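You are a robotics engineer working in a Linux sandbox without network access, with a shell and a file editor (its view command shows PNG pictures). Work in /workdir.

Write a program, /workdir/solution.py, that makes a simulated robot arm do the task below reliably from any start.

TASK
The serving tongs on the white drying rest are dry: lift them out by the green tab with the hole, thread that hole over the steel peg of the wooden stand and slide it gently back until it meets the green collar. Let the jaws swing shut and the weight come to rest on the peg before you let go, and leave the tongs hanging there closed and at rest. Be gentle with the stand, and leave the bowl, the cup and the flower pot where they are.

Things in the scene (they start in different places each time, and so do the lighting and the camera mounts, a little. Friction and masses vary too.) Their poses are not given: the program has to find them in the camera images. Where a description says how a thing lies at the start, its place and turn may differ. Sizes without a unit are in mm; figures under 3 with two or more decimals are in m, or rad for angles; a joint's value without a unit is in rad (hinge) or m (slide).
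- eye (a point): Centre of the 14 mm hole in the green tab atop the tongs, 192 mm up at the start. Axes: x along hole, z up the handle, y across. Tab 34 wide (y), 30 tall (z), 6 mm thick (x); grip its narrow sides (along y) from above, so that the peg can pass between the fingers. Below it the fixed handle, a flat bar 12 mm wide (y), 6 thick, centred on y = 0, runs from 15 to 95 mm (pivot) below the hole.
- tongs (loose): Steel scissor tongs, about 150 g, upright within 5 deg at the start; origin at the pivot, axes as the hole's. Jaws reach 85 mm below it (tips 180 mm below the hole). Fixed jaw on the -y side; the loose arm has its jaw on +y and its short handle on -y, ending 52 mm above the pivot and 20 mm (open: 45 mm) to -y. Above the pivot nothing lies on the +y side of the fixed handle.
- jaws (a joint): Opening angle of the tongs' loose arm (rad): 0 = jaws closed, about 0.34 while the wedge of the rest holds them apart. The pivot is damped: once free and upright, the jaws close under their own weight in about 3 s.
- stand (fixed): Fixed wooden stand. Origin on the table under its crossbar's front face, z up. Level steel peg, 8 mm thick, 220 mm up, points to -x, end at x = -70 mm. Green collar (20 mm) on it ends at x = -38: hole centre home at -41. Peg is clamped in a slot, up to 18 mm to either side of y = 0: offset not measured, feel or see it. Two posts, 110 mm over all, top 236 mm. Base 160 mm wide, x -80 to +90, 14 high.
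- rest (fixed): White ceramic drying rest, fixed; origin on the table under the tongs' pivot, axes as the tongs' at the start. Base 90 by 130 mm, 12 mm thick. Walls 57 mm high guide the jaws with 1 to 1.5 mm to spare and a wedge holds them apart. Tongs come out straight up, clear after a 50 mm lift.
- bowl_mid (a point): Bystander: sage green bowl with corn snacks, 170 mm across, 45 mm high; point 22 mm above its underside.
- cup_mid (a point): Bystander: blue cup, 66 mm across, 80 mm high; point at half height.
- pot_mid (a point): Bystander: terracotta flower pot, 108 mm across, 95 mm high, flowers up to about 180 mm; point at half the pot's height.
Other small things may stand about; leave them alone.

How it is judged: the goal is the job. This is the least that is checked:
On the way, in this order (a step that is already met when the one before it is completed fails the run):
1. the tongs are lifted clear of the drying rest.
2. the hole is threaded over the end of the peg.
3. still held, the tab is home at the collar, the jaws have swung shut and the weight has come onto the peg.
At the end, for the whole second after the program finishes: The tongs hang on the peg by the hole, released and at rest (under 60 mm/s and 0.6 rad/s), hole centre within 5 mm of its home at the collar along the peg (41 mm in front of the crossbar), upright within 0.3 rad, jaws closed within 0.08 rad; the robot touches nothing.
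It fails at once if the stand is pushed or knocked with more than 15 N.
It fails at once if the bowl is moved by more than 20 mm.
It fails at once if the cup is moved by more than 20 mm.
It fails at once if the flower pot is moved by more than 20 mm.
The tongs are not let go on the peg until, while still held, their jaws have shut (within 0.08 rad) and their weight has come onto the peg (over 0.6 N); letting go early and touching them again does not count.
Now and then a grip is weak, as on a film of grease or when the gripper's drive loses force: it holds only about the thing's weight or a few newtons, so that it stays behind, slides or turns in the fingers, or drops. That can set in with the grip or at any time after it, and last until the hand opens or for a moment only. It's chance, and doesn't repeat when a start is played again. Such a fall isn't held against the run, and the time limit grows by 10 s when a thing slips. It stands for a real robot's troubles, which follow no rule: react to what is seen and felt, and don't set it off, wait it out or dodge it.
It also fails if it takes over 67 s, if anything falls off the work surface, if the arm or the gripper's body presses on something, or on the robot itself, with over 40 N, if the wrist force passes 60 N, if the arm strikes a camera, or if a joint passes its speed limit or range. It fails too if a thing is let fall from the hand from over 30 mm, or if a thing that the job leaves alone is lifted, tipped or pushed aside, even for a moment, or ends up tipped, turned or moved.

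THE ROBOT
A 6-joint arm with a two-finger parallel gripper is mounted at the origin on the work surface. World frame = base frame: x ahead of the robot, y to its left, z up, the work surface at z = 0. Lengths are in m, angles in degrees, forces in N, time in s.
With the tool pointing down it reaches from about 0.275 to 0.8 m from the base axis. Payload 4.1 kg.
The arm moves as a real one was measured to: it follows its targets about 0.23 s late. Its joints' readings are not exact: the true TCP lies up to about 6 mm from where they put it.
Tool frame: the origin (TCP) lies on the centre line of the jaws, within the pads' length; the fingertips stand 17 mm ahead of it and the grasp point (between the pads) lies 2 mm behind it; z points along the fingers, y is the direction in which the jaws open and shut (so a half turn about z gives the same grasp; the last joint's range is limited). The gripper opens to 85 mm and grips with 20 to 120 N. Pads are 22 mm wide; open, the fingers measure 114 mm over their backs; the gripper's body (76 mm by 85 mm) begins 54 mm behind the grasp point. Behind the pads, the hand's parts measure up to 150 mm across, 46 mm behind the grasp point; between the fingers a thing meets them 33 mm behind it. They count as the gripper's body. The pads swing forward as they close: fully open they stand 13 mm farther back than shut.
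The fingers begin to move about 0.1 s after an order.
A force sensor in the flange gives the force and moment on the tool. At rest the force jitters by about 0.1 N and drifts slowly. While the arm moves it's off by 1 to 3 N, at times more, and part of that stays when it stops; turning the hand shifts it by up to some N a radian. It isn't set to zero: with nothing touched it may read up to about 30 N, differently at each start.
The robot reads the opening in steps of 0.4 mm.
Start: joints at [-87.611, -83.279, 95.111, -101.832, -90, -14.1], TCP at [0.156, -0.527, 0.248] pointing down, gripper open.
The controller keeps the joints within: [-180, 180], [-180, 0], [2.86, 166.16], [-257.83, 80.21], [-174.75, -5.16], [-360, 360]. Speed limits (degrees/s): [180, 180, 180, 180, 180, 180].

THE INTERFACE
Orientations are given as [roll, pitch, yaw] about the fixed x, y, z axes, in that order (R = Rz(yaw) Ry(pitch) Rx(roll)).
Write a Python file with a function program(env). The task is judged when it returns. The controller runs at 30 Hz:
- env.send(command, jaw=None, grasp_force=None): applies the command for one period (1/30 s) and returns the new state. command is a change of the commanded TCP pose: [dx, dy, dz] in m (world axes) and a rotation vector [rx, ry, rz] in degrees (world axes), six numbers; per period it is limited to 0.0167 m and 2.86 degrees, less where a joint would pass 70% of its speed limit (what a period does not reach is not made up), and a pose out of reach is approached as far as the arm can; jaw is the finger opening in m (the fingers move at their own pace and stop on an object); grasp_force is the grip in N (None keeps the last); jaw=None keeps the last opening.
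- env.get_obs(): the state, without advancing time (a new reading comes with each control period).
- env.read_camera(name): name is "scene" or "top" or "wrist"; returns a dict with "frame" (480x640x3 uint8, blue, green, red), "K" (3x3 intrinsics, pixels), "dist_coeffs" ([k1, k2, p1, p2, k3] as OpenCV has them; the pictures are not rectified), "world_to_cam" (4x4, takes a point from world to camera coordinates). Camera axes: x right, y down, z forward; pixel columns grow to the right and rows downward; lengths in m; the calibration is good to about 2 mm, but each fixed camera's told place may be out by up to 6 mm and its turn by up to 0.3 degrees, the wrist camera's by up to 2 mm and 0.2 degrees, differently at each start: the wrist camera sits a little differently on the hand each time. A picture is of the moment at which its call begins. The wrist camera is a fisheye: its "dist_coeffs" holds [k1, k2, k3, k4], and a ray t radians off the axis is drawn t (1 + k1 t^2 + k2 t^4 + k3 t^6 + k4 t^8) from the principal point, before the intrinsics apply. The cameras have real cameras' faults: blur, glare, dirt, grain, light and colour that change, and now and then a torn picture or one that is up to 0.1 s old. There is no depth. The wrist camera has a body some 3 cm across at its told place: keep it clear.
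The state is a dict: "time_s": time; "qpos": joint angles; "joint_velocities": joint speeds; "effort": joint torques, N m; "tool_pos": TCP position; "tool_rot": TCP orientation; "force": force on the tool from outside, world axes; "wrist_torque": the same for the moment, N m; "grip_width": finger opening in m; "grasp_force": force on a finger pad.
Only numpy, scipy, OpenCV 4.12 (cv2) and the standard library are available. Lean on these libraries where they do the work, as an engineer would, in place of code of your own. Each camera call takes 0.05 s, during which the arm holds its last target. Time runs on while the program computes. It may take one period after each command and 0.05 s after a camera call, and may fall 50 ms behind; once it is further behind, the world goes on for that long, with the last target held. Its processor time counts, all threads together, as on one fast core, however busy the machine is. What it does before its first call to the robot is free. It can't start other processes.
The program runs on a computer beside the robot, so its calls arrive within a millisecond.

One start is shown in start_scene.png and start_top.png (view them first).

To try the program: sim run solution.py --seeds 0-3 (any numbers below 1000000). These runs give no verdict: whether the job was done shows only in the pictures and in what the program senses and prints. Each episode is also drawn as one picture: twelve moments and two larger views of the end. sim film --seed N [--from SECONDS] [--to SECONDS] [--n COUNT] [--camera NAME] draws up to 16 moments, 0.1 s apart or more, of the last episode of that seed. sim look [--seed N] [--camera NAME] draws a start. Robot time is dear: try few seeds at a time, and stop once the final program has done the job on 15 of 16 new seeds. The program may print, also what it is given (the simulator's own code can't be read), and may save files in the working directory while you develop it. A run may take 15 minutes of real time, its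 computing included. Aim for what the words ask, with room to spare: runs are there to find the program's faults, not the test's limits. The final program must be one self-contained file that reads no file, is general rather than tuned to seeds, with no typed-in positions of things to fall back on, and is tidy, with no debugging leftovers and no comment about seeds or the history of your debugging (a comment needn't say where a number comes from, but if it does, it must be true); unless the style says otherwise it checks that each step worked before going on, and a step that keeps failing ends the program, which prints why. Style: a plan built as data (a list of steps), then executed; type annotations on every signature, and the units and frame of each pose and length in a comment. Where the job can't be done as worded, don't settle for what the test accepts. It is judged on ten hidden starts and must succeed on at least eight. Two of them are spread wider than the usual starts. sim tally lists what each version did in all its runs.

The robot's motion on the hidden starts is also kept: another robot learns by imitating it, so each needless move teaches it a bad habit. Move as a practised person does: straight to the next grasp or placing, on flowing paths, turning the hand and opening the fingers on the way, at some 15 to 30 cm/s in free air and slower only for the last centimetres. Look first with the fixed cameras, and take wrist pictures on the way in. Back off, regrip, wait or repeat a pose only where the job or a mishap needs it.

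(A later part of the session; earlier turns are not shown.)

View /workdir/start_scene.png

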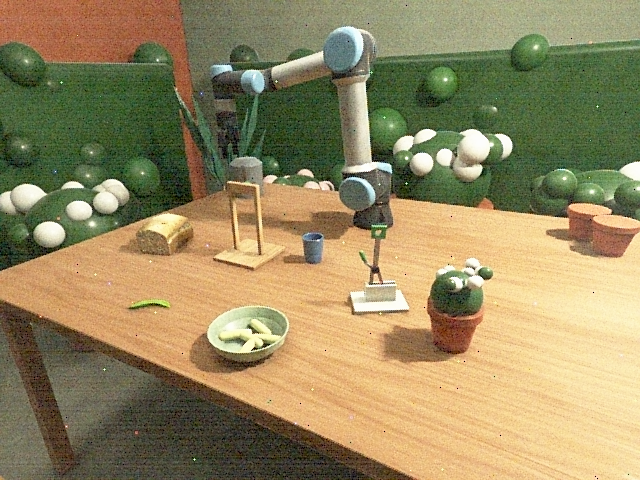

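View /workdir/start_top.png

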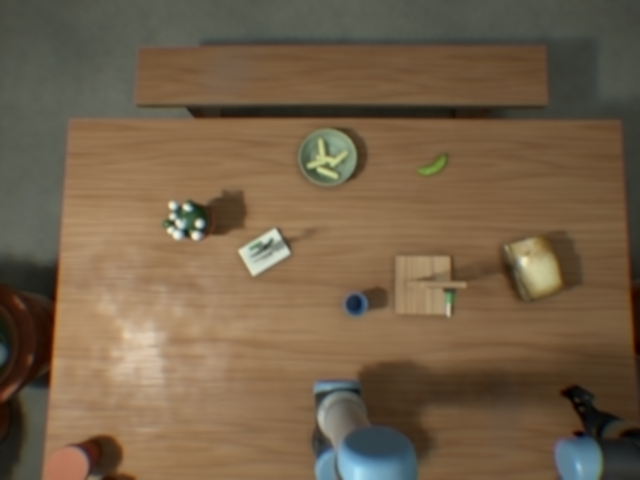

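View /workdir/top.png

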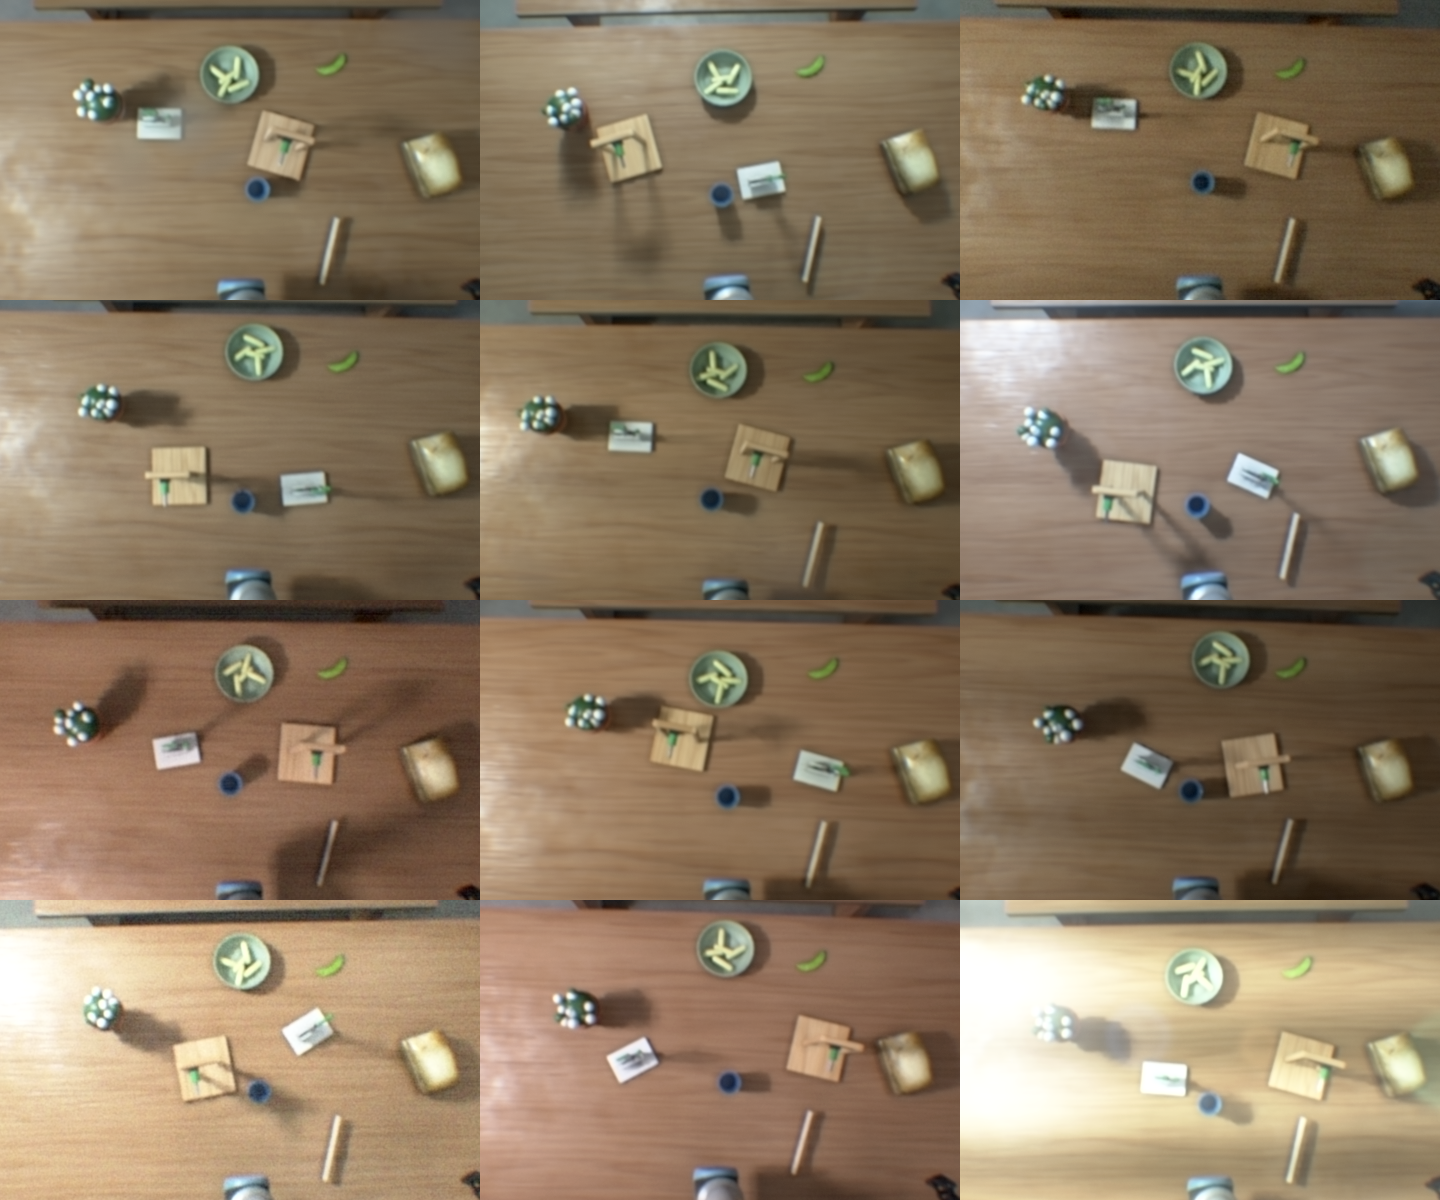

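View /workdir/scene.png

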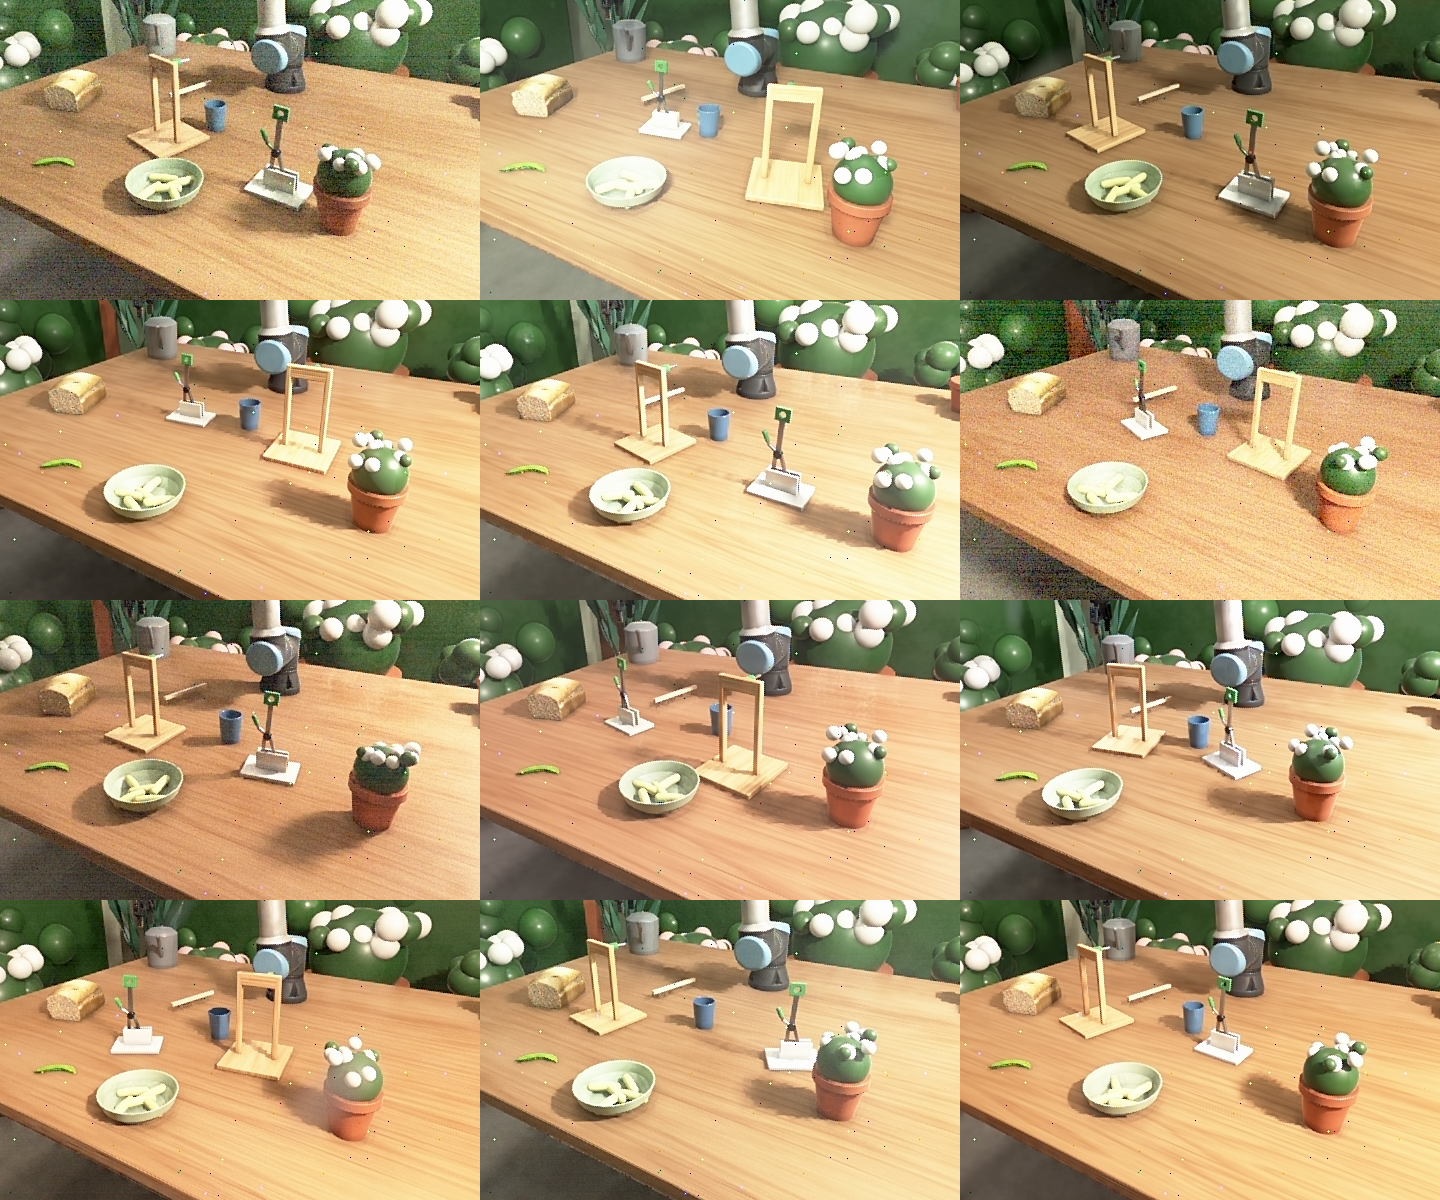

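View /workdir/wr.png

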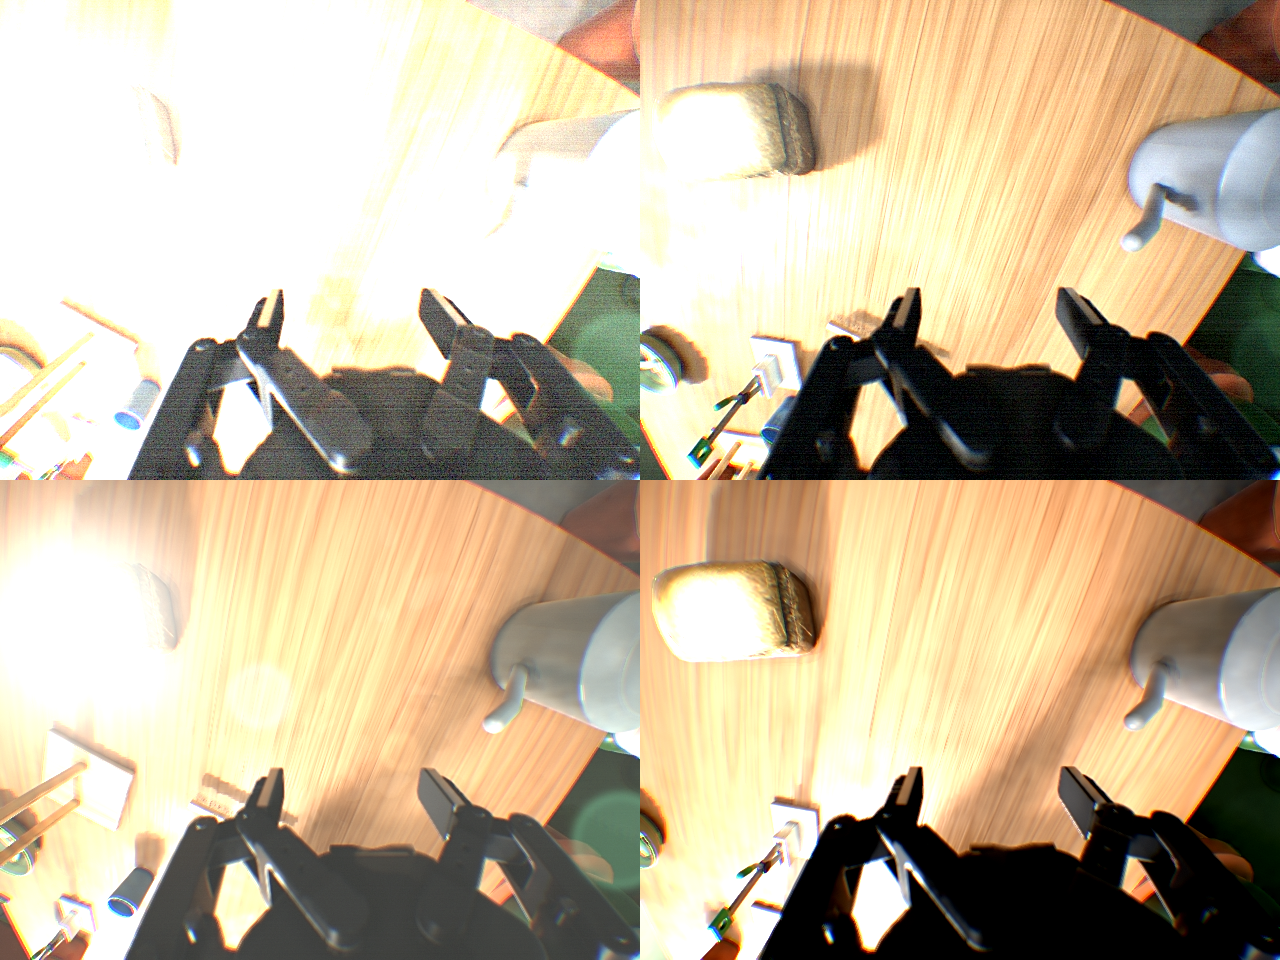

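```bash
cd /workdir; cat > m.py <<'E'
import pickle,cv2,numpy as np
D=[pickle.load(open(f'd/a{i}.pkl','rb')) for i in range(12)]
def mos(ims,c): 
    return np.vstack([np.hstack(ims[i:i+c]) for i in range(0,len(ims),c)])
def z(i,n,x,y,r=70):
    f=np.mean([c['frame'] for c in D[i][n]],0).astype(np.uint8)
    return cv2.resize(f[y-r:y+r,x-r:x+r],(480,480),interpolation=cv2.INTER_CUBIC)
cv2.imwrite('z.png',mos([z(2,'scene',383,293),z(2,'scene',236,230),z(1,'scene',395,275),z(4,'scene',390,290),z(5,'scene',272,230),z(7,'scene',352,265),z(3,'top',268,277,45),z(3,'top',395,290,45),z(11,'top',440,265,45)],3))
E
python3 m.py
```

View /workdir/z.png

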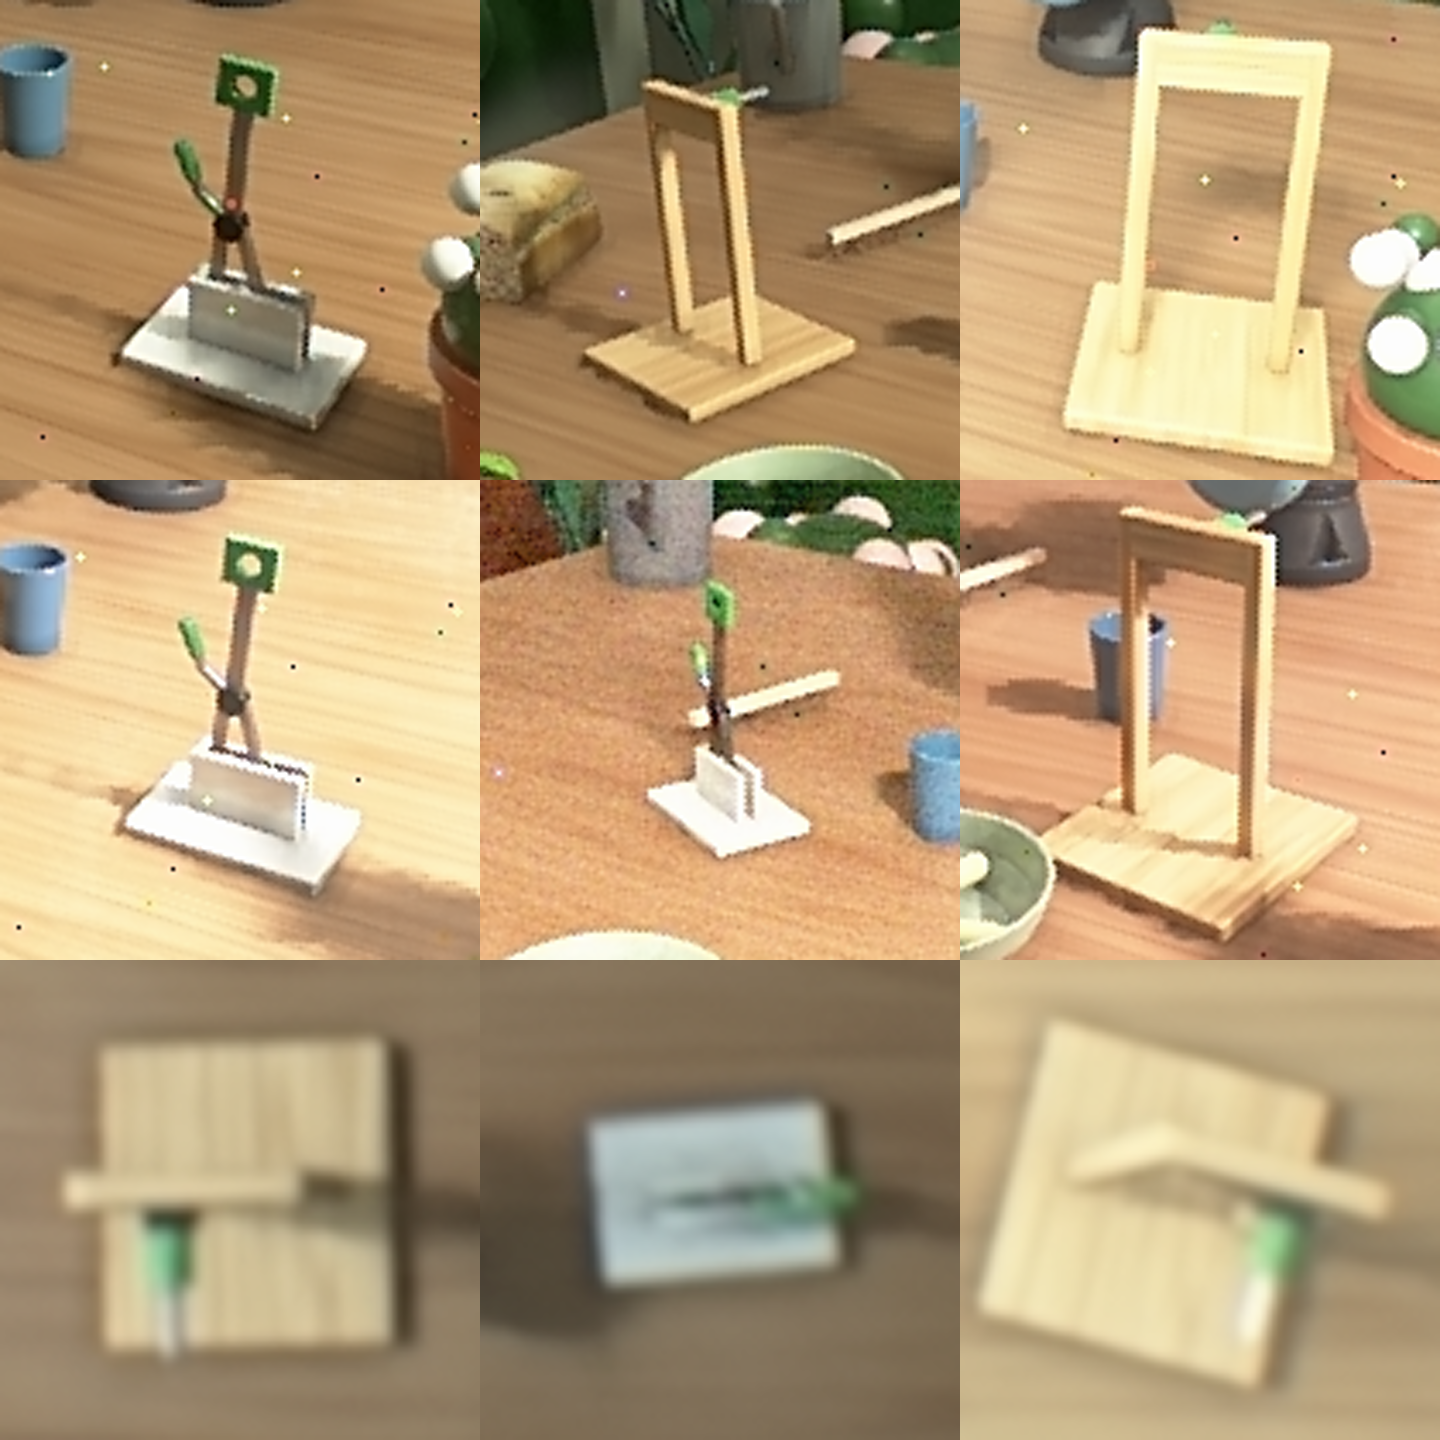

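```bash
cd /workdir; cat > vis.py <<'E'
from __future__ import annotations
import cv2, numpy as np
from dataclasses import dataclass
from scipy.ndimage import map_coordinates, maximum_filter
from scipy.optimize import minimize, least_squares
from scipy.spatial.transform import Rotation
cv2.setNumThreads(1)
Array=np.ndarray

def rot_z(yaw):
    c,s=np.cos(yaw),np.sin(yaw)
    return np.array([[c,-s,0],[s,c,0],[0,0,1.]])

class View:
    def __init__(self, shot, fisheye):
        self.image=shot['frame']; self.K=np.asarray(shot['K'],float); self.dist=np.asarray(shot['dist_coeffs'],float)
        T=np.asarray(shot['world_to_cam'],float); self.R,self.t=T[:3,:3],T[:3,3]
        self.centre=-self.R.T@self.t; self.fisheye=fisheye
    def project(self,P):
        c=np.asarray(P)@self.R.T+self.t
        xy=c[...,:2]/np.maximum(c[...,2:],1e-3)
        r2=(xy**2).sum(-1,keepdims=True)
        if self.fisheye:
            r=np.sqrt(r2)+1e-12; t=np.arctan(r)
            xy=xy*t/r*np.polyval([*self.dist[3::-1],1],t*t)
        else:
            k1,k2,p1,p2,k3=self.dist
            xy=xy*np.polyval([k3,k2,k1,1],r2)
        return xy*np.diag(self.K)[:2]+self.K[:2,2]

def sample(img,px):
    m=np.asarray(px,np.float32)
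    out=cv2.remap(img,m.reshape(-1,m.shape[-2],2),None,cv2.INTER_LINEAR,borderMode=cv2.BORDER_REPLICATE)
    return out.reshape(m.shape[:-1]+img.shape[2:])

def greenness(img):
    b,g,r=np.moveaxis(img.astype(np.float32),-1,0)
    return (g-np.maximum(r,b))/(g+20)

def edge_tensor(img,sigma):
    f=cv2.GaussianBlur(np.log(img.astype(np.float32)+20),(0,0),sigma)
    b,g,r=cv2.split(f)
    f=cv2.merge([g,2*(r-b),3*(r-g)])
    gx=cv2.Sobel(f,-1,1,0,scale=1/8);gy=cv2.Sobel(f,-1,0,1,scale=1/8)
    one=np.ones((1,3),np.float32)
    xx,yy,xy=(cv2.transform(a,one) for a in(gx*gx,gy*gy,gx*gy))
    n=xx+yy+(0.035/sigma)**2
    return cv2.merge([(xx-yy)/n,2*xy/n])

def segs_rect(x0,x1,y0,y1,z):
    c=np.array([[x0,y0,z],[x1,y0,z],[x1,y1,z],[x0,y1,z]])
    return np.stack([c,np.roll(c,-1,0)],1)
def dots(segs,step):
    P=[];
    for a,b in segs:
        n=max(2,int(np.linalg.norm(b-a)/step)); s=(np.arange(n)+.5)/n
        p=a+s[:,None]*(b-a); P.append(np.stack([p,p+1e-3*(b-a)/np.linalg.norm(b-a)]))
    return np.concatenate(P,1)
def edge_score(view,E,D):
    a,b=view.project(D); d=b-a; d/=np.linalg.norm(d,axis=-1,keepdims=True)+1e-9
    e=sample(E,a)
    return (e[...,0]*(d[...,1]**2-d[...,0]**2)-e[...,1]*2*d[...,0]*d[...,1]).mean(-1)

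CELL=0.004
def plate_candidates(top,sizes,count=6):
    xs=np.arange(0.15,0.95,CELL);ys=np.arange(-0.6,0.6,CELL)
    G=np.stack([*np.meshgrid(xs,ys),np.full((len(ys),len(xs)),0.013)],-1)
    E=edge_tensor(sample(top.image,top.project(G)),1.0)
    out=[]
    yaws=np.radians(np.arange(-90,90,5))
    for L,W in sizes:
        S=[]
        for yaw in yaws:
            r=E[...,0]*np.float32(np.cos(2*yaw))+E[...,1]*np.float32(np.sin(2*yaw))
            k=np.zeros((65,65),np.float32)
            c=np.rint((segs_rect(-L/2,L/2,-W/2,W/2,0)@rot_z(yaw).T)[...,:2]/CELL*16+32*16).astype(int)
            for i,(a,b) in enumerate(c): cv2.line(k,tuple(a),tuple(b),1 if i%2 else -1,1,8,4)
            S.append(cv2.filter2D(r,-1,k/np.abs(k).sum(),borderType=cv2.BORDER_CONSTANT))
        S=np.array(S);B=S.max(0)
        r,c=np.nonzero(B==maximum_filter(B,9)); o=np.argsort(-B[r,c])[:count]
        out.append([(xs[c[i]],ys[r[i]],yaws[S[:,r[i],c[i]].argmax()],B[r[i],c[i]]) for i in o])
    return out
E
cat > t1.py <<'E'
from vis import *
import pickle,time
np.set_printoptions(precision=3,suppress=True,linewidth=200)
for i in range(12):
    d=pickle.load(open(f'd/a{i}.pkl','rb'))
    top=View(d['top'][0],False); top.image=np.median([c['frame'] for c in d['top']],0).astype(np.uint8)
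    t=time.time();c=plate_candidates(top,[(0.17,0.16),(0.09,0.13)],3)
    print(i,round(time.time()-t,2),np.array(c[0]).ravel(),np.array(c[1]).ravel())
E
python3 t1.py
```

```text
0 0.23 [ 0.562 -0.112 -0.262  0.794  0.778  0.032  0.262  0.558  0.53  -0.112  1.222  0.493] [ 0.63   0.244  0.     0.815  0.53  -0.144  1.222  0.586  0.682  0.38   0.     0.524]
1 0.23 [ 0.558  0.296  0.262  0.75   0.758  0.004  0.436  0.548  0.51  -0.572 -1.222  0.436] [ 0.45  -0.096  0.175  0.838  0.534  0.292 -1.222  0.555  0.542  0.26  -1.222  0.518]
2 0.22 [ 0.57  -0.224 -0.262  0.815  0.798  0.012 -0.175  0.56   0.798 -0.04   0.175  0.425] [ 0.658  0.268  0.     0.834  0.534 -0.196 -0.175  0.549  0.53  -0.22  -0.175  0.536]
3 0.22 [ 0.446  0.212  0.087  0.762  0.826 -0.004 -0.087  0.554  0.506 -0.58   0.349  0.44 ] [ 0.414 -0.16   0.087  0.789  0.402  0.2    0.087  0.567  0.486  0.204  0.     0.528]
4 0.22 [ 0.53  -0.084 -0.262  0.783  0.798  0.036  0.175  0.541  0.802 -0.02  -1.571  0.449] [ 0.586  0.3    0.     0.843  0.638  0.432 -0.087  0.507  0.802  0.02   1.047  0.49 ]
5 0.22 [ 0.418  0.228 -0.087  0.755  0.794 -0.012 -0.873  0.568  0.506 -0.572  0.349  0.45 ] [ 0.454 -0.148 -0.436  0.79   0.45   0.212 -0.087  0.546  0.454  0.236 -0.175  0.543]
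6 0.22 [ 0.542 -0.192 -0.087  0.854  0.782 -0.008  0.698  0.549  0.506 -0.584  0.349  0.446] [ 0.542  0.192  0.175  0.872  0.502 -0.176 -0.087  0.546  0.766 -0.012 -1.047  0.484]
7 0.22 [ 0.574  0.144 -0.175  0.768  0.762  0.04   0.087  0.588  0.506 -0.58   0.349  0.439] [ 0.49  -0.256 -0.262  0.773  0.534  0.136 -0.262  0.563  0.554  0.116  1.484  0.56 ]
8 0.22 [ 0.502 -0.16   0.175  0.828  0.822 -0.064  0.175  0.56   0.474 -0.004  0.175  0.477] [ 0.494  0.152 -0.436  0.863  0.458 -0.156  0.175  0.523  0.482 -0.132 -1.396  0.517]
9 0.22 [ 0.506  0.124  0.175  0.857  0.826  0.    -0.175  0.581  0.514 -0.576  0.349  0.444] [ 0.606 -0.192  0.524  0.815  0.466  0.104  0.175  0.588  0.466  0.128  0.175  0.511]
10 0.22 [ 0.534 -0.292 -0.175  0.794  0.834 -0.008 -0.175  0.563  0.506 -0.576  0.349  0.422] [ 0.482  0.264  0.524  0.873  0.626  0.316  0.     0.549  0.494 -0.296 -0.175  0.514]
11 0.22 [ 0.494 -0.272 -0.262  0.671  0.77   0.044 -0.175  0.552  0.758 -0.004 -0.262  0.411] [ 0.458  0.14  -0.087  0.815  0.458 -0.248 -0.262  0.583  0.534 -0.272 -0.262  0.473]
```

```bash
cd /workdir; cat vis.py > e1.py; cat >> e1.py <<'E'
import pickle
def program(env):
    o=env.get_obs(); D={'obs':o,'w':[],'log':[]}
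    for n in ['scene','top']: D[n]=[env.read_camera(n) for i in range(3)]
    top=View(D['top'][0],False); top.image=np.median([c['frame'] for c in D['top']],0).astype(np.uint8)
    (s,),(r,)=plate_candidates(top,[(0.17,0.16),(0.09,0.13)],1)
    cmd=np.r_[o['tool_pos'],o['tool_rot'][2]]
    def go(p,yaw,T,jaw=None):
        nonlocal cmd
        a=cmd.copy();b=np.r_[p,np.degrees(yaw)];n=int(T*30)
        for i in range(n+15):
            u=min(1,(i+1)/n);u=u*u*(3-2*u);c=a+(b-a)*u;d=c-cmd;cmd=c
            D['log'].append((cmd,env.send([*d[:3],0,0,d[3]],jaw=jaw)))
        D['w'].append((env.get_obs(),env.read_camera('wrist')))
    R=lambda q,v: np.array([q[0],q[1],0])+rot_z(q[2])@v
    go([0.25,-0.45,0.33],-1,0.8)
    go(R(r,[0,-0.01,0.33]),r[2],2.5,0.06)
    go(R(r,[0,-0.01,0.24]),r[2],1)
    go(R(r,[0,-0.01,0.33]),r[2],1)
    go(R(s,[-0.105,0,0.30]),s[2],2,0.034)
    go(R(s,[-0.105,0,0.22]),s[2],1)
    pickle.dump(D,open('d/e%d.pkl'%int(abs(o['force'][0])*1e6),'wb'))
E
sim run e1.py --seeds 0-2; ls d pics
cat > m.py <<'E'
import pickle,cv2,numpy as np,glob
ims=[]
for f in sorted(glob.glob('d/e*.pkl')):
    d=pickle.load(open(f,'rb')); ims.append(np.hstack([d['w'][k][1]['frame'][60:420,140:540] for k in (1,2,4,5)]))
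cv2.imwrite('z.png',np.vstack(ims))
E
python3 m.py
```

View /workdir/z.png

```text
seed 0: ran (13.42 s, 0.22 s of it while the program computed)
  peaks (forces smoothed over 0.04 s; joint_speed as a share of its limit): {'wrist_N': 0.93, 'joint_speed': 0.34}
seed 1: ran (13.42 s, 0.23 s of it while the program computed)
  peaks (forces smoothed over 0.04 s; joint_speed as a share of its limit): {'wrist_N': 0.93, 'joint_speed': 0.2}
seed 2: ran (13.42 s, 0.22 s of it while the program computed)
  peaks (forces smoothed over 0.04 s; joint_speed as a share of its limit): {'wrist_N': 0.94, 'joint_speed': 0.35}
seed 0 drawn, picture: /workdir/pics/film_15_0.png
seed 1 drawn, picture: /workdir/pics/film_15_1.png
seed 2 drawn, picture: /workdir/pics/film_15_2.png
3 run
d:
a0.pkl
a1.pkl
a10.pkl
a11.pkl
a2.pkl
a3.pkl
a4.pkl
a5.pkl
a6.pkl
a7.pkl
a8.pkl
a9.pkl
e245628.pkl
e3247962.pkl
e797108.pkl

pics:
film_15_0.png
film_15_1.png
film_15_2.png
```

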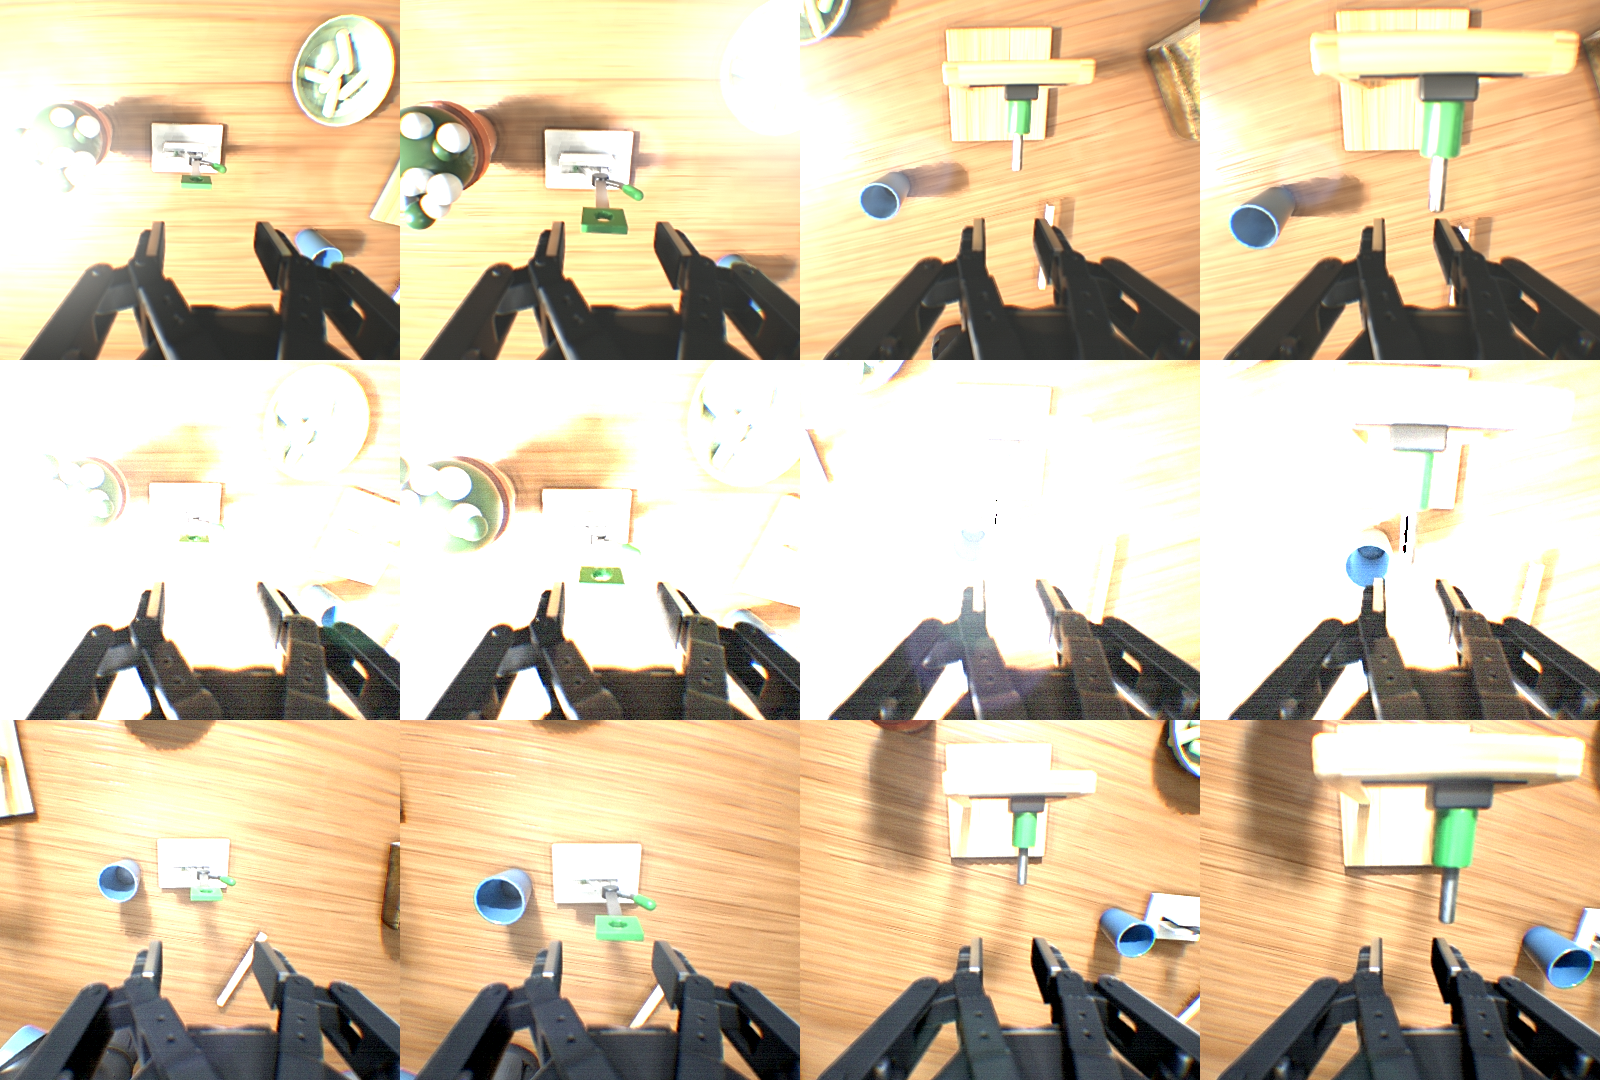

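```bash
cd /workdir; cat > m.py <<'E'
from vis import *
import pickle,glob
ims=[]
for f in sorted(glob.glob('d/e*.pkl')):
    d=pickle.load(open(f,'rb')); row=[]
    for k,z,x0,r in ((5,0.22,0.075,0.00025),(2,0.192,0,0.000125)):
        o,c=d['w'][k];v=View(c,True)
        a=(np.arange(560)-280)*r
        Y,X=np.meshgrid(-a,x0-a)
        G=np.stack([X,Y,0*X],-1)@rot_z(np.radians(o['tool_rot'][2])).T+[*o['tool_pos'][:2],z]
        im=sample(v.image,v.project(G)); im=(255*(im/255.)**2).astype(np.uint8)
        for t in range(0,560,40): im[t,::8]=(255,0,0); im[::8,t]=(255,0,0)
        row.append(im)
    ims.append(np.vstack(row))
cv2.imwrite('z.png',np.hstack(ims))
L=d['log']
np.set_printoptions(precision=4,suppress=True,linewidth=200)
for c,o in L[::4]: print(round(o['time_s'],2),c[:3],o['tool_pos']-c[:3],o['force'].round(2),o['wrist_torque'].round(3),o['grip_width'])
E
python3 m.py
```

View /workdir/z.png

```text
0.56 [ 0.1566 -0.527   0.2487] [-0.0005 -0.0004 -0.0004] [ 0.75 -5.74 -2.38] [ 0.014 -0.017  0.01 ] 0.08532000000000001
0.69 [ 0.1666 -0.5187  0.2575] [-0.0099 -0.0081 -0.0087] [ 0.36 -6.07 -3.4 ] [-0.03   0.046  0.008] 0.08532000000000001
0.82 [ 0.1858 -0.5029  0.2741] [-0.0234 -0.0193 -0.0205] [ 0.1  -6.03 -3.58] [-0.044  0.065  0.017] 0.08532000000000001
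0.96 [ 0.2089 -0.4839  0.2942] [-0.0329 -0.0275 -0.0289] [ 1.52 -6.12 -3.97] [-0.021  0.054  0.007] 0.08532000000000001
1.09 [ 0.2307 -0.4659  0.3132] [-0.0353 -0.0301 -0.0311] [ 0.1  -4.81 -2.71] [0.001 0.005 0.009] 0.08532000000000001
1.23 [ 0.246  -0.4533  0.3265] [-0.0296 -0.0257 -0.0262] [ 1.08 -4.63 -2.36] [ 0.034 -0.031  0.009] 0.08532000000000001
1.36 [ 0.25 -0.45  0.33] [-0.0159 -0.0143 -0.0141] [ 2.93 -4.   -1.75] [ 0.079 -0.097  0.011] 0.08532000000000001
1.49 [ 0.25 -0.45  0.33] [-0.0059 -0.0055 -0.0052] [ 2.51 -3.85 -1.92] [ 0.062 -0.055  0.025] 0.08532000000000001
1.62 [ 0.25 -0.45  0.33] [-0.002  -0.0019 -0.0017] [ 2.27 -3.84 -2.75] [ 0.047 -0.032  0.011] 0.08532000000000001
1.76 [ 0.25 -0.45  0.33] [-0.0006 -0.0006 -0.0006] [ 1.89 -4.53 -2.67] [ 0.022 -0.013  0.018] 0.08532000000000001
1.94 [ 0.2504 -0.4493  0.33  ] [-0.0006 -0.0009 -0.0001] [ 2.31 -4.38 -2.68] [ 0.023 -0.002  0.018] 0.08532000000000001
2.08 [ 0.2537 -0.4437  0.33  ] [-0.0034 -0.0057 -0.0001] [ 2.22 -4.7  -2.93] [-0.004  0.007  0.012] 0.073075
2.21 [ 0.2598 -0.4333  0.33  ] [-0.0076 -0.0129 -0.    ] [ 2.76 -4.07 -3.01] [-0.022  0.017  0.019] 0.06004
2.34 [ 0.2685 -0.4185  0.33  ] [-0.0118 -0.0202 -0.    ] [ 2.27 -3.86 -2.44] [-0.024  0.012  0.019] 0.06004
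2.48 [ 0.2793 -0.4     0.33  ] [-0.0156 -0.027   0.    ] [ 2.5  -4.26 -3.04] [-0.024  0.029  0.024] 0.06004
2.61 [ 0.2919 -0.3785  0.33  ] [-0.0189 -0.0328  0.    ] [ 2.42 -3.49 -1.55] [-0.016  0.014  0.012] 0.06004
2.74 [ 0.3059 -0.3546  0.33  ] [-0.0215 -0.0376  0.0001] [ 2.54 -4.02 -1.08] [-0.001  0.013  0.015] 0.06004
2.88 [ 0.321  -0.3289  0.33  ] [-0.0235 -0.0414  0.0001] [ 2.95 -1.85 -2.88] [0.007 0.016 0.027] 0.06004
3.01 [ 0.3368 -0.3019  0.33  ] [-0.0249 -0.0441  0.0001] [ 2.2  -1.81 -2.55] [0.008 0.008 0.024] 0.06004
3.14 [ 0.3529 -0.2745  0.33  ] [-0.0257 -0.0458  0.0001] [ 3.43 -1.33 -2.28] [0.02  0.006 0.026] 0.06004
3.27 [ 0.3689 -0.2471  0.33  ] [-0.026  -0.0464  0.0001] [ 4.58 -0.27 -3.43] [0.018 0.008 0.035] 0.06004
3.41 [ 0.3846 -0.2204  0.33  ] [-0.0256 -0.046   0.0001] [ 4.76 -0.34 -2.26] [0.03  0.002 0.039] 0.06004
3.54 [ 0.3994 -0.1951  0.33  ] [-0.0247 -0.0445  0.0001] [ 2.12  0.35 -3.78] [0.044 0.008 0.05 ] 0.06004
3.67 [ 0.4131 -0.1717  0.33  ] [-0.0233 -0.0418  0.    ] [ 3.02  1.5  -3.88] [0.053 0.008 0.035] 0.06004
3.81 [ 0.4253 -0.1509  0.33  ] [-0.0213 -0.0382  0.    ] [ 3.66  1.74 -2.66] [ 0.05  -0.003  0.053] 0.06004
3.94 [ 0.4357 -0.1333  0.33  ] [-0.0186 -0.0334  0.    ] [ 2.32  2.11 -4.7 ] [ 0.057 -0.003  0.054] 0.06004
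4.08 [ 0.4437 -0.1195  0.33  ] [-0.0154 -0.0275  0.    ] [ 3.1   3.89 -2.83] [ 0.072 -0.005  0.07 ] 0.06004
4.21 [ 0.4492 -0.1102  0.33  ] [-0.0115 -0.0206  0.    ] [ 3.63  3.18 -2.93] [ 0.072 -0.005  0.062] 0.06004
4.34 [ 0.4516 -0.106   0.33  ] [-0.007  -0.0125  0.    ] [ 2.99  3.77 -2.37] [ 0.067 -0.003  0.068] 0.06004
4.47 [ 0.4517 -0.1058  0.33  ] [-0.0029 -0.0051  0.    ] [ 2.9   3.82 -2.41] [ 0.069 -0.013  0.06 ] 0.06004
4.61 [ 0.4517 -0.1058  0.33  ] [-0.001  -0.0018  0.    ] [ 2.87  3.89 -2.22] [ 0.046 -0.013  0.062] 0.06004
4.74 [ 0.4517 -0.1058  0.33  ] [-0.0003 -0.0006 -0.    ] [ 2.98  3.95 -2.58] [0.046 0.011 0.072] 0.06004
4.88 [ 0.4517 -0.1058  0.33  ] [-0.0001 -0.0002  0.    ] [ 2.88  4.02 -2.15] [0.04  0.015 0.079] 0.06004
5.06 [ 0.4517 -0.1058  0.3256] [-0.     -0.      0.0043] [ 2.62  3.9  -1.94] [0.031 0.005 0.074] 0.06004
5.19 [ 0.4517 -0.1058  0.3142] [ 0.     -0.      0.0131] [ 2.82  3.96 -1.33] [0.036 0.001 0.067] 0.06004
5.33 [ 0.4517 -0.1058  0.2983] [ 0.0001 -0.0001  0.0216] [ 2.21  4.06 -1.46] [0.035 0.003 0.074] 0.06004
5.46 [ 0.4517 -0.1058  0.2805] [ 0.0002 -0.0001  0.027 ] [ 2.92  4.06 -2.06] [ 0.042 -0.003  0.088] 0.06004
5.59 [ 0.4517 -0.1058  0.2633] [ 0.0003 -0.0002  0.0284] [ 2.83  4.78 -2.5 ] [0.023 0.009 0.082] 0.06004
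5.72 [ 0.4517 -0.1058  0.2494] [ 0.0003 -0.0002  0.0257] [ 2.7   4.43 -2.61] [0.029 0.006 0.077] 0.06004
5.86 [ 0.4517 -0.1058  0.2411] [ 0.0002 -0.0001  0.0187] [ 2.92  3.75 -2.48] [0.04  0.012 0.064] 0.06004
5.99 [ 0.4517 -0.1058  0.24  ] [ 0.0001 -0.0001  0.0087] [ 1.77  3.57 -2.6 ] [0.036 0.    0.079] 0.06004
6.12 [ 0.4517 -0.1058  0.24  ] [ 0.0001 -0.      0.0031] [ 2.91  4.37 -2.64] [0.022 0.002 0.073] 0.06004
6.26 [ 0.4517 -0.1058  0.24  ] [ 0.    -0.     0.001] [ 2.43  4.5  -2.32] [ 0.028 -0.003  0.078] 0.06004
6.39 [ 0.4517 -0.1058  0.24  ] [0.     0.     0.0004] [ 2.21  4.28 -2.27] [0.026 0.01  0.066] 0.06004
6.58 [ 0.4517 -0.1058  0.2425] [-0.     -0.     -0.0024] [ 2.37  4.37 -2.28] [0.03  0.007 0.07 ] 0.06004
6.71 [ 0.4517 -0.1058  0.2524] [-0.      0.     -0.0108] [ 2.04  3.68 -2.23] [0.029 0.016 0.074] 0.06004
6.84 [ 0.4517 -0.1058  0.2674] [-0.      0.     -0.0197] [ 2.7   4.73 -4.26] [0.027 0.023 0.077] 0.06004
6.97 [ 0.4517 -0.1058  0.285 ] [ 0.0001 -0.0001 -0.026 ] [ 2.36  4.59 -2.83] [0.029 0.017 0.083] 0.06004
7.11 [ 0.4517 -0.1058  0.3026] [ 0.0002 -0.0001 -0.0285] [ 2.36  5.3  -2.54] [0.029 0.008 0.08 ] 0.06004
7.24 [ 0.4517 -0.1058  0.3176] [ 0.0003 -0.0002 -0.0268] [ 2.52  3.63 -3.57] [0.027 0.021 0.067] 0.06004
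7.38 [ 0.4517 -0.1058  0.3275] [ 0.0003 -0.0002 -0.0209] [ 2.41  3.72 -2.3 ] [0.025 0.011 0.064] 0.06004
7.51 [ 0.4517 -0.1058  0.33  ] [ 0.0003 -0.0001 -0.011 ] [ 2.65  3.46 -1.86] [0.024 0.018 0.069] 0.06004
7.64 [ 0.4517 -0.1058  0.33  ] [ 0.0002 -0.0001 -0.0041] [ 2.89  3.77 -2.4 ] [0.038 0.017 0.073] 0.06004
7.78 [ 0.4517 -0.1058  0.33  ] [ 0.0001 -0.     -0.0014] [ 3.15  4.   -2.17] [0.028 0.008 0.069] 0.06004
7.91 [ 0.4517 -0.1058  0.33  ] [ 0.     -0.     -0.0004] [ 3.1   3.9  -2.67] [0.033 0.014 0.075] 0.06004
8.09 [ 0.4518 -0.1046  0.3299] [-0.     -0.0012  0.    ] [ 3.08  3.79 -2.37] [0.012 0.017 0.064] 0.06004
8.22 [ 0.4519 -0.0954  0.3292] [-0.0001 -0.0096  0.0007] [ 2.82  3.76 -2.71] [-0.014  0.015  0.074] 0.047005
8.36 [ 0.4521 -0.0781  0.3278] [-0.0002 -0.0213  0.0017] [ 2.33  2.99 -2.59] [-0.039  0.008  0.067] 0.03397
8.49 [ 0.4524 -0.0542  0.3259] [-0.0003 -0.033   0.0026] [ 3.31  3.51 -3.01] [-0.043  0.004  0.066] 0.03397
8.62 [ 0.4528 -0.0249  0.3235] [-0.0002 -0.043   0.0034] [ 3.12  4.32 -2.43] [-0.021  0.009  0.072] 0.03397
8.76 [0.4532 0.0083 0.3209] [ 0.     -0.0511  0.0041] [ 3.54  3.42 -2.88] [-0.016  0.016  0.069] 0.03397
8.89 [0.4537 0.0442 0.318 ] [ 0.0002 -0.0571  0.0046] [ 2.06  2.95 -3.33] [0.005 0.013 0.075] 0.03397
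9.03 [0.4542 0.0815 0.315 ] [ 0.0004 -0.0608  0.0049] [ 2.46  2.96 -3.17] [0.015 0.012 0.064] 0.03397
9.16 [0.4546 0.1187 0.312 ] [ 0.0006 -0.0624  0.005 ] [ 2.53  4.16 -1.95] [0.025 0.    0.066] 0.03397
9.29 [0.4551 0.1546 0.3091] [ 0.0007 -0.0617  0.005 ] [ 3.43  5.32 -2.45] [0.053 0.012 0.078] 0.03397
9.43 [0.4555 0.1879 0.3065] [ 0.0007 -0.0588  0.0048] [ 2.41  4.68 -2.71] [0.042 0.006 0.062] 0.03397
9.56 [0.4559 0.2171 0.3041] [ 0.0007 -0.0535  0.0044] [ 3.11  5.18 -2.09] [ 0.06  -0.003  0.063] 0.03397
9.69 [0.4562 0.2411 0.3022] [ 0.0006 -0.046   0.0038] [ 3.57  4.85 -1.98] [0.091 0.004 0.09 ] 0.03397
9.82 [0.4564 0.2583 0.3008] [ 0.0004 -0.0361  0.003 ] [ 3.46  4.96 -1.95] [0.087 0.004 0.065] 0.03397
9.96 [0.4566 0.2676 0.3001] [ 0.0003 -0.0239  0.002 ] [ 2.18  4.68 -3.14] [0.108 0.014 0.072] 0.03397
10.09 [0.4566 0.2688 0.3   ] [ 0.0002 -0.0108  0.0009] [ 3.17  5.   -2.73] [0.11  0.018 0.075] 0.03397
10.22 [0.4566 0.2688 0.3   ] [ 0.     -0.0038  0.0003] [ 2.71  4.43 -2.74] [0.069 0.013 0.072] 0.03397
10.36 [0.4566 0.2688 0.3   ] [ 0.     -0.0013  0.0001] [ 2.71  4.43 -2.47] [0.059 0.015 0.078] 0.03397
10.49 [0.4566 0.2688 0.3   ] [ 0.     -0.0004  0.    ] [ 2.71  4.52 -2.38] [ 0.05  -0.001  0.077] 0.03397
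10.68 [0.4566 0.2688 0.2978] [ 0.     -0.0001  0.0022] [ 2.64  4.5  -2.44] [0.039 0.011 0.079] 0.03397
10.81 [0.4566 0.2688 0.289 ] [ 0.     -0.      0.0097] [ 2.46  4.66 -2.22] [ 0.045 -0.003  0.081] 0.03397
10.94 [0.4566 0.2688 0.2756] [0.0001 0.     0.0175] [ 2.62  5.18 -1.52] [0.044 0.02  0.087] 0.03397
11.07 [0.4566 0.2688 0.26  ] [0.0002 0.0001 0.0231] [ 1.78  4.78 -1.14] [0.054 0.007 0.084] 0.03397
11.21 [0.4566 0.2688 0.2444] [0.0002 0.0001 0.0253] [ 2.36  4.4  -1.83] [0.046 0.019 0.072] 0.03397
11.34 [0.4566 0.2688 0.231 ] [0.0003 0.0001 0.0238] [ 2.39  5.87 -2.13] [ 0.051 -0.004  0.09 ] 0.03397
11.47 [0.4566 0.2688 0.2222] [0.0002 0.0001 0.0186] [ 3.04  4.16 -3.19] [0.049 0.004 0.074] 0.03397
11.61 [0.4566 0.2688 0.22  ] [0.0001 0.     0.0097] [ 1.85  4.67 -2.93] [0.046 0.004 0.08 ] 0.03397
11.74 [0.4566 0.2688 0.22  ] [ 0.     -0.      0.0036] [ 2.94  4.5  -2.57] [ 0.035 -0.004  0.086] 0.03397
11.88 [0.4566 0.2688 0.22  ] [-0.     -0.      0.0012] [ 2.33  4.31 -2.32] [0.05  0.008 0.086] 0.03397
12.01 [0.4566 0.2688 0.22  ] [-0.      0.      0.0004] [ 2.81  4.12 -2.35] [0.041 0.004 0.078] 0.03397
```

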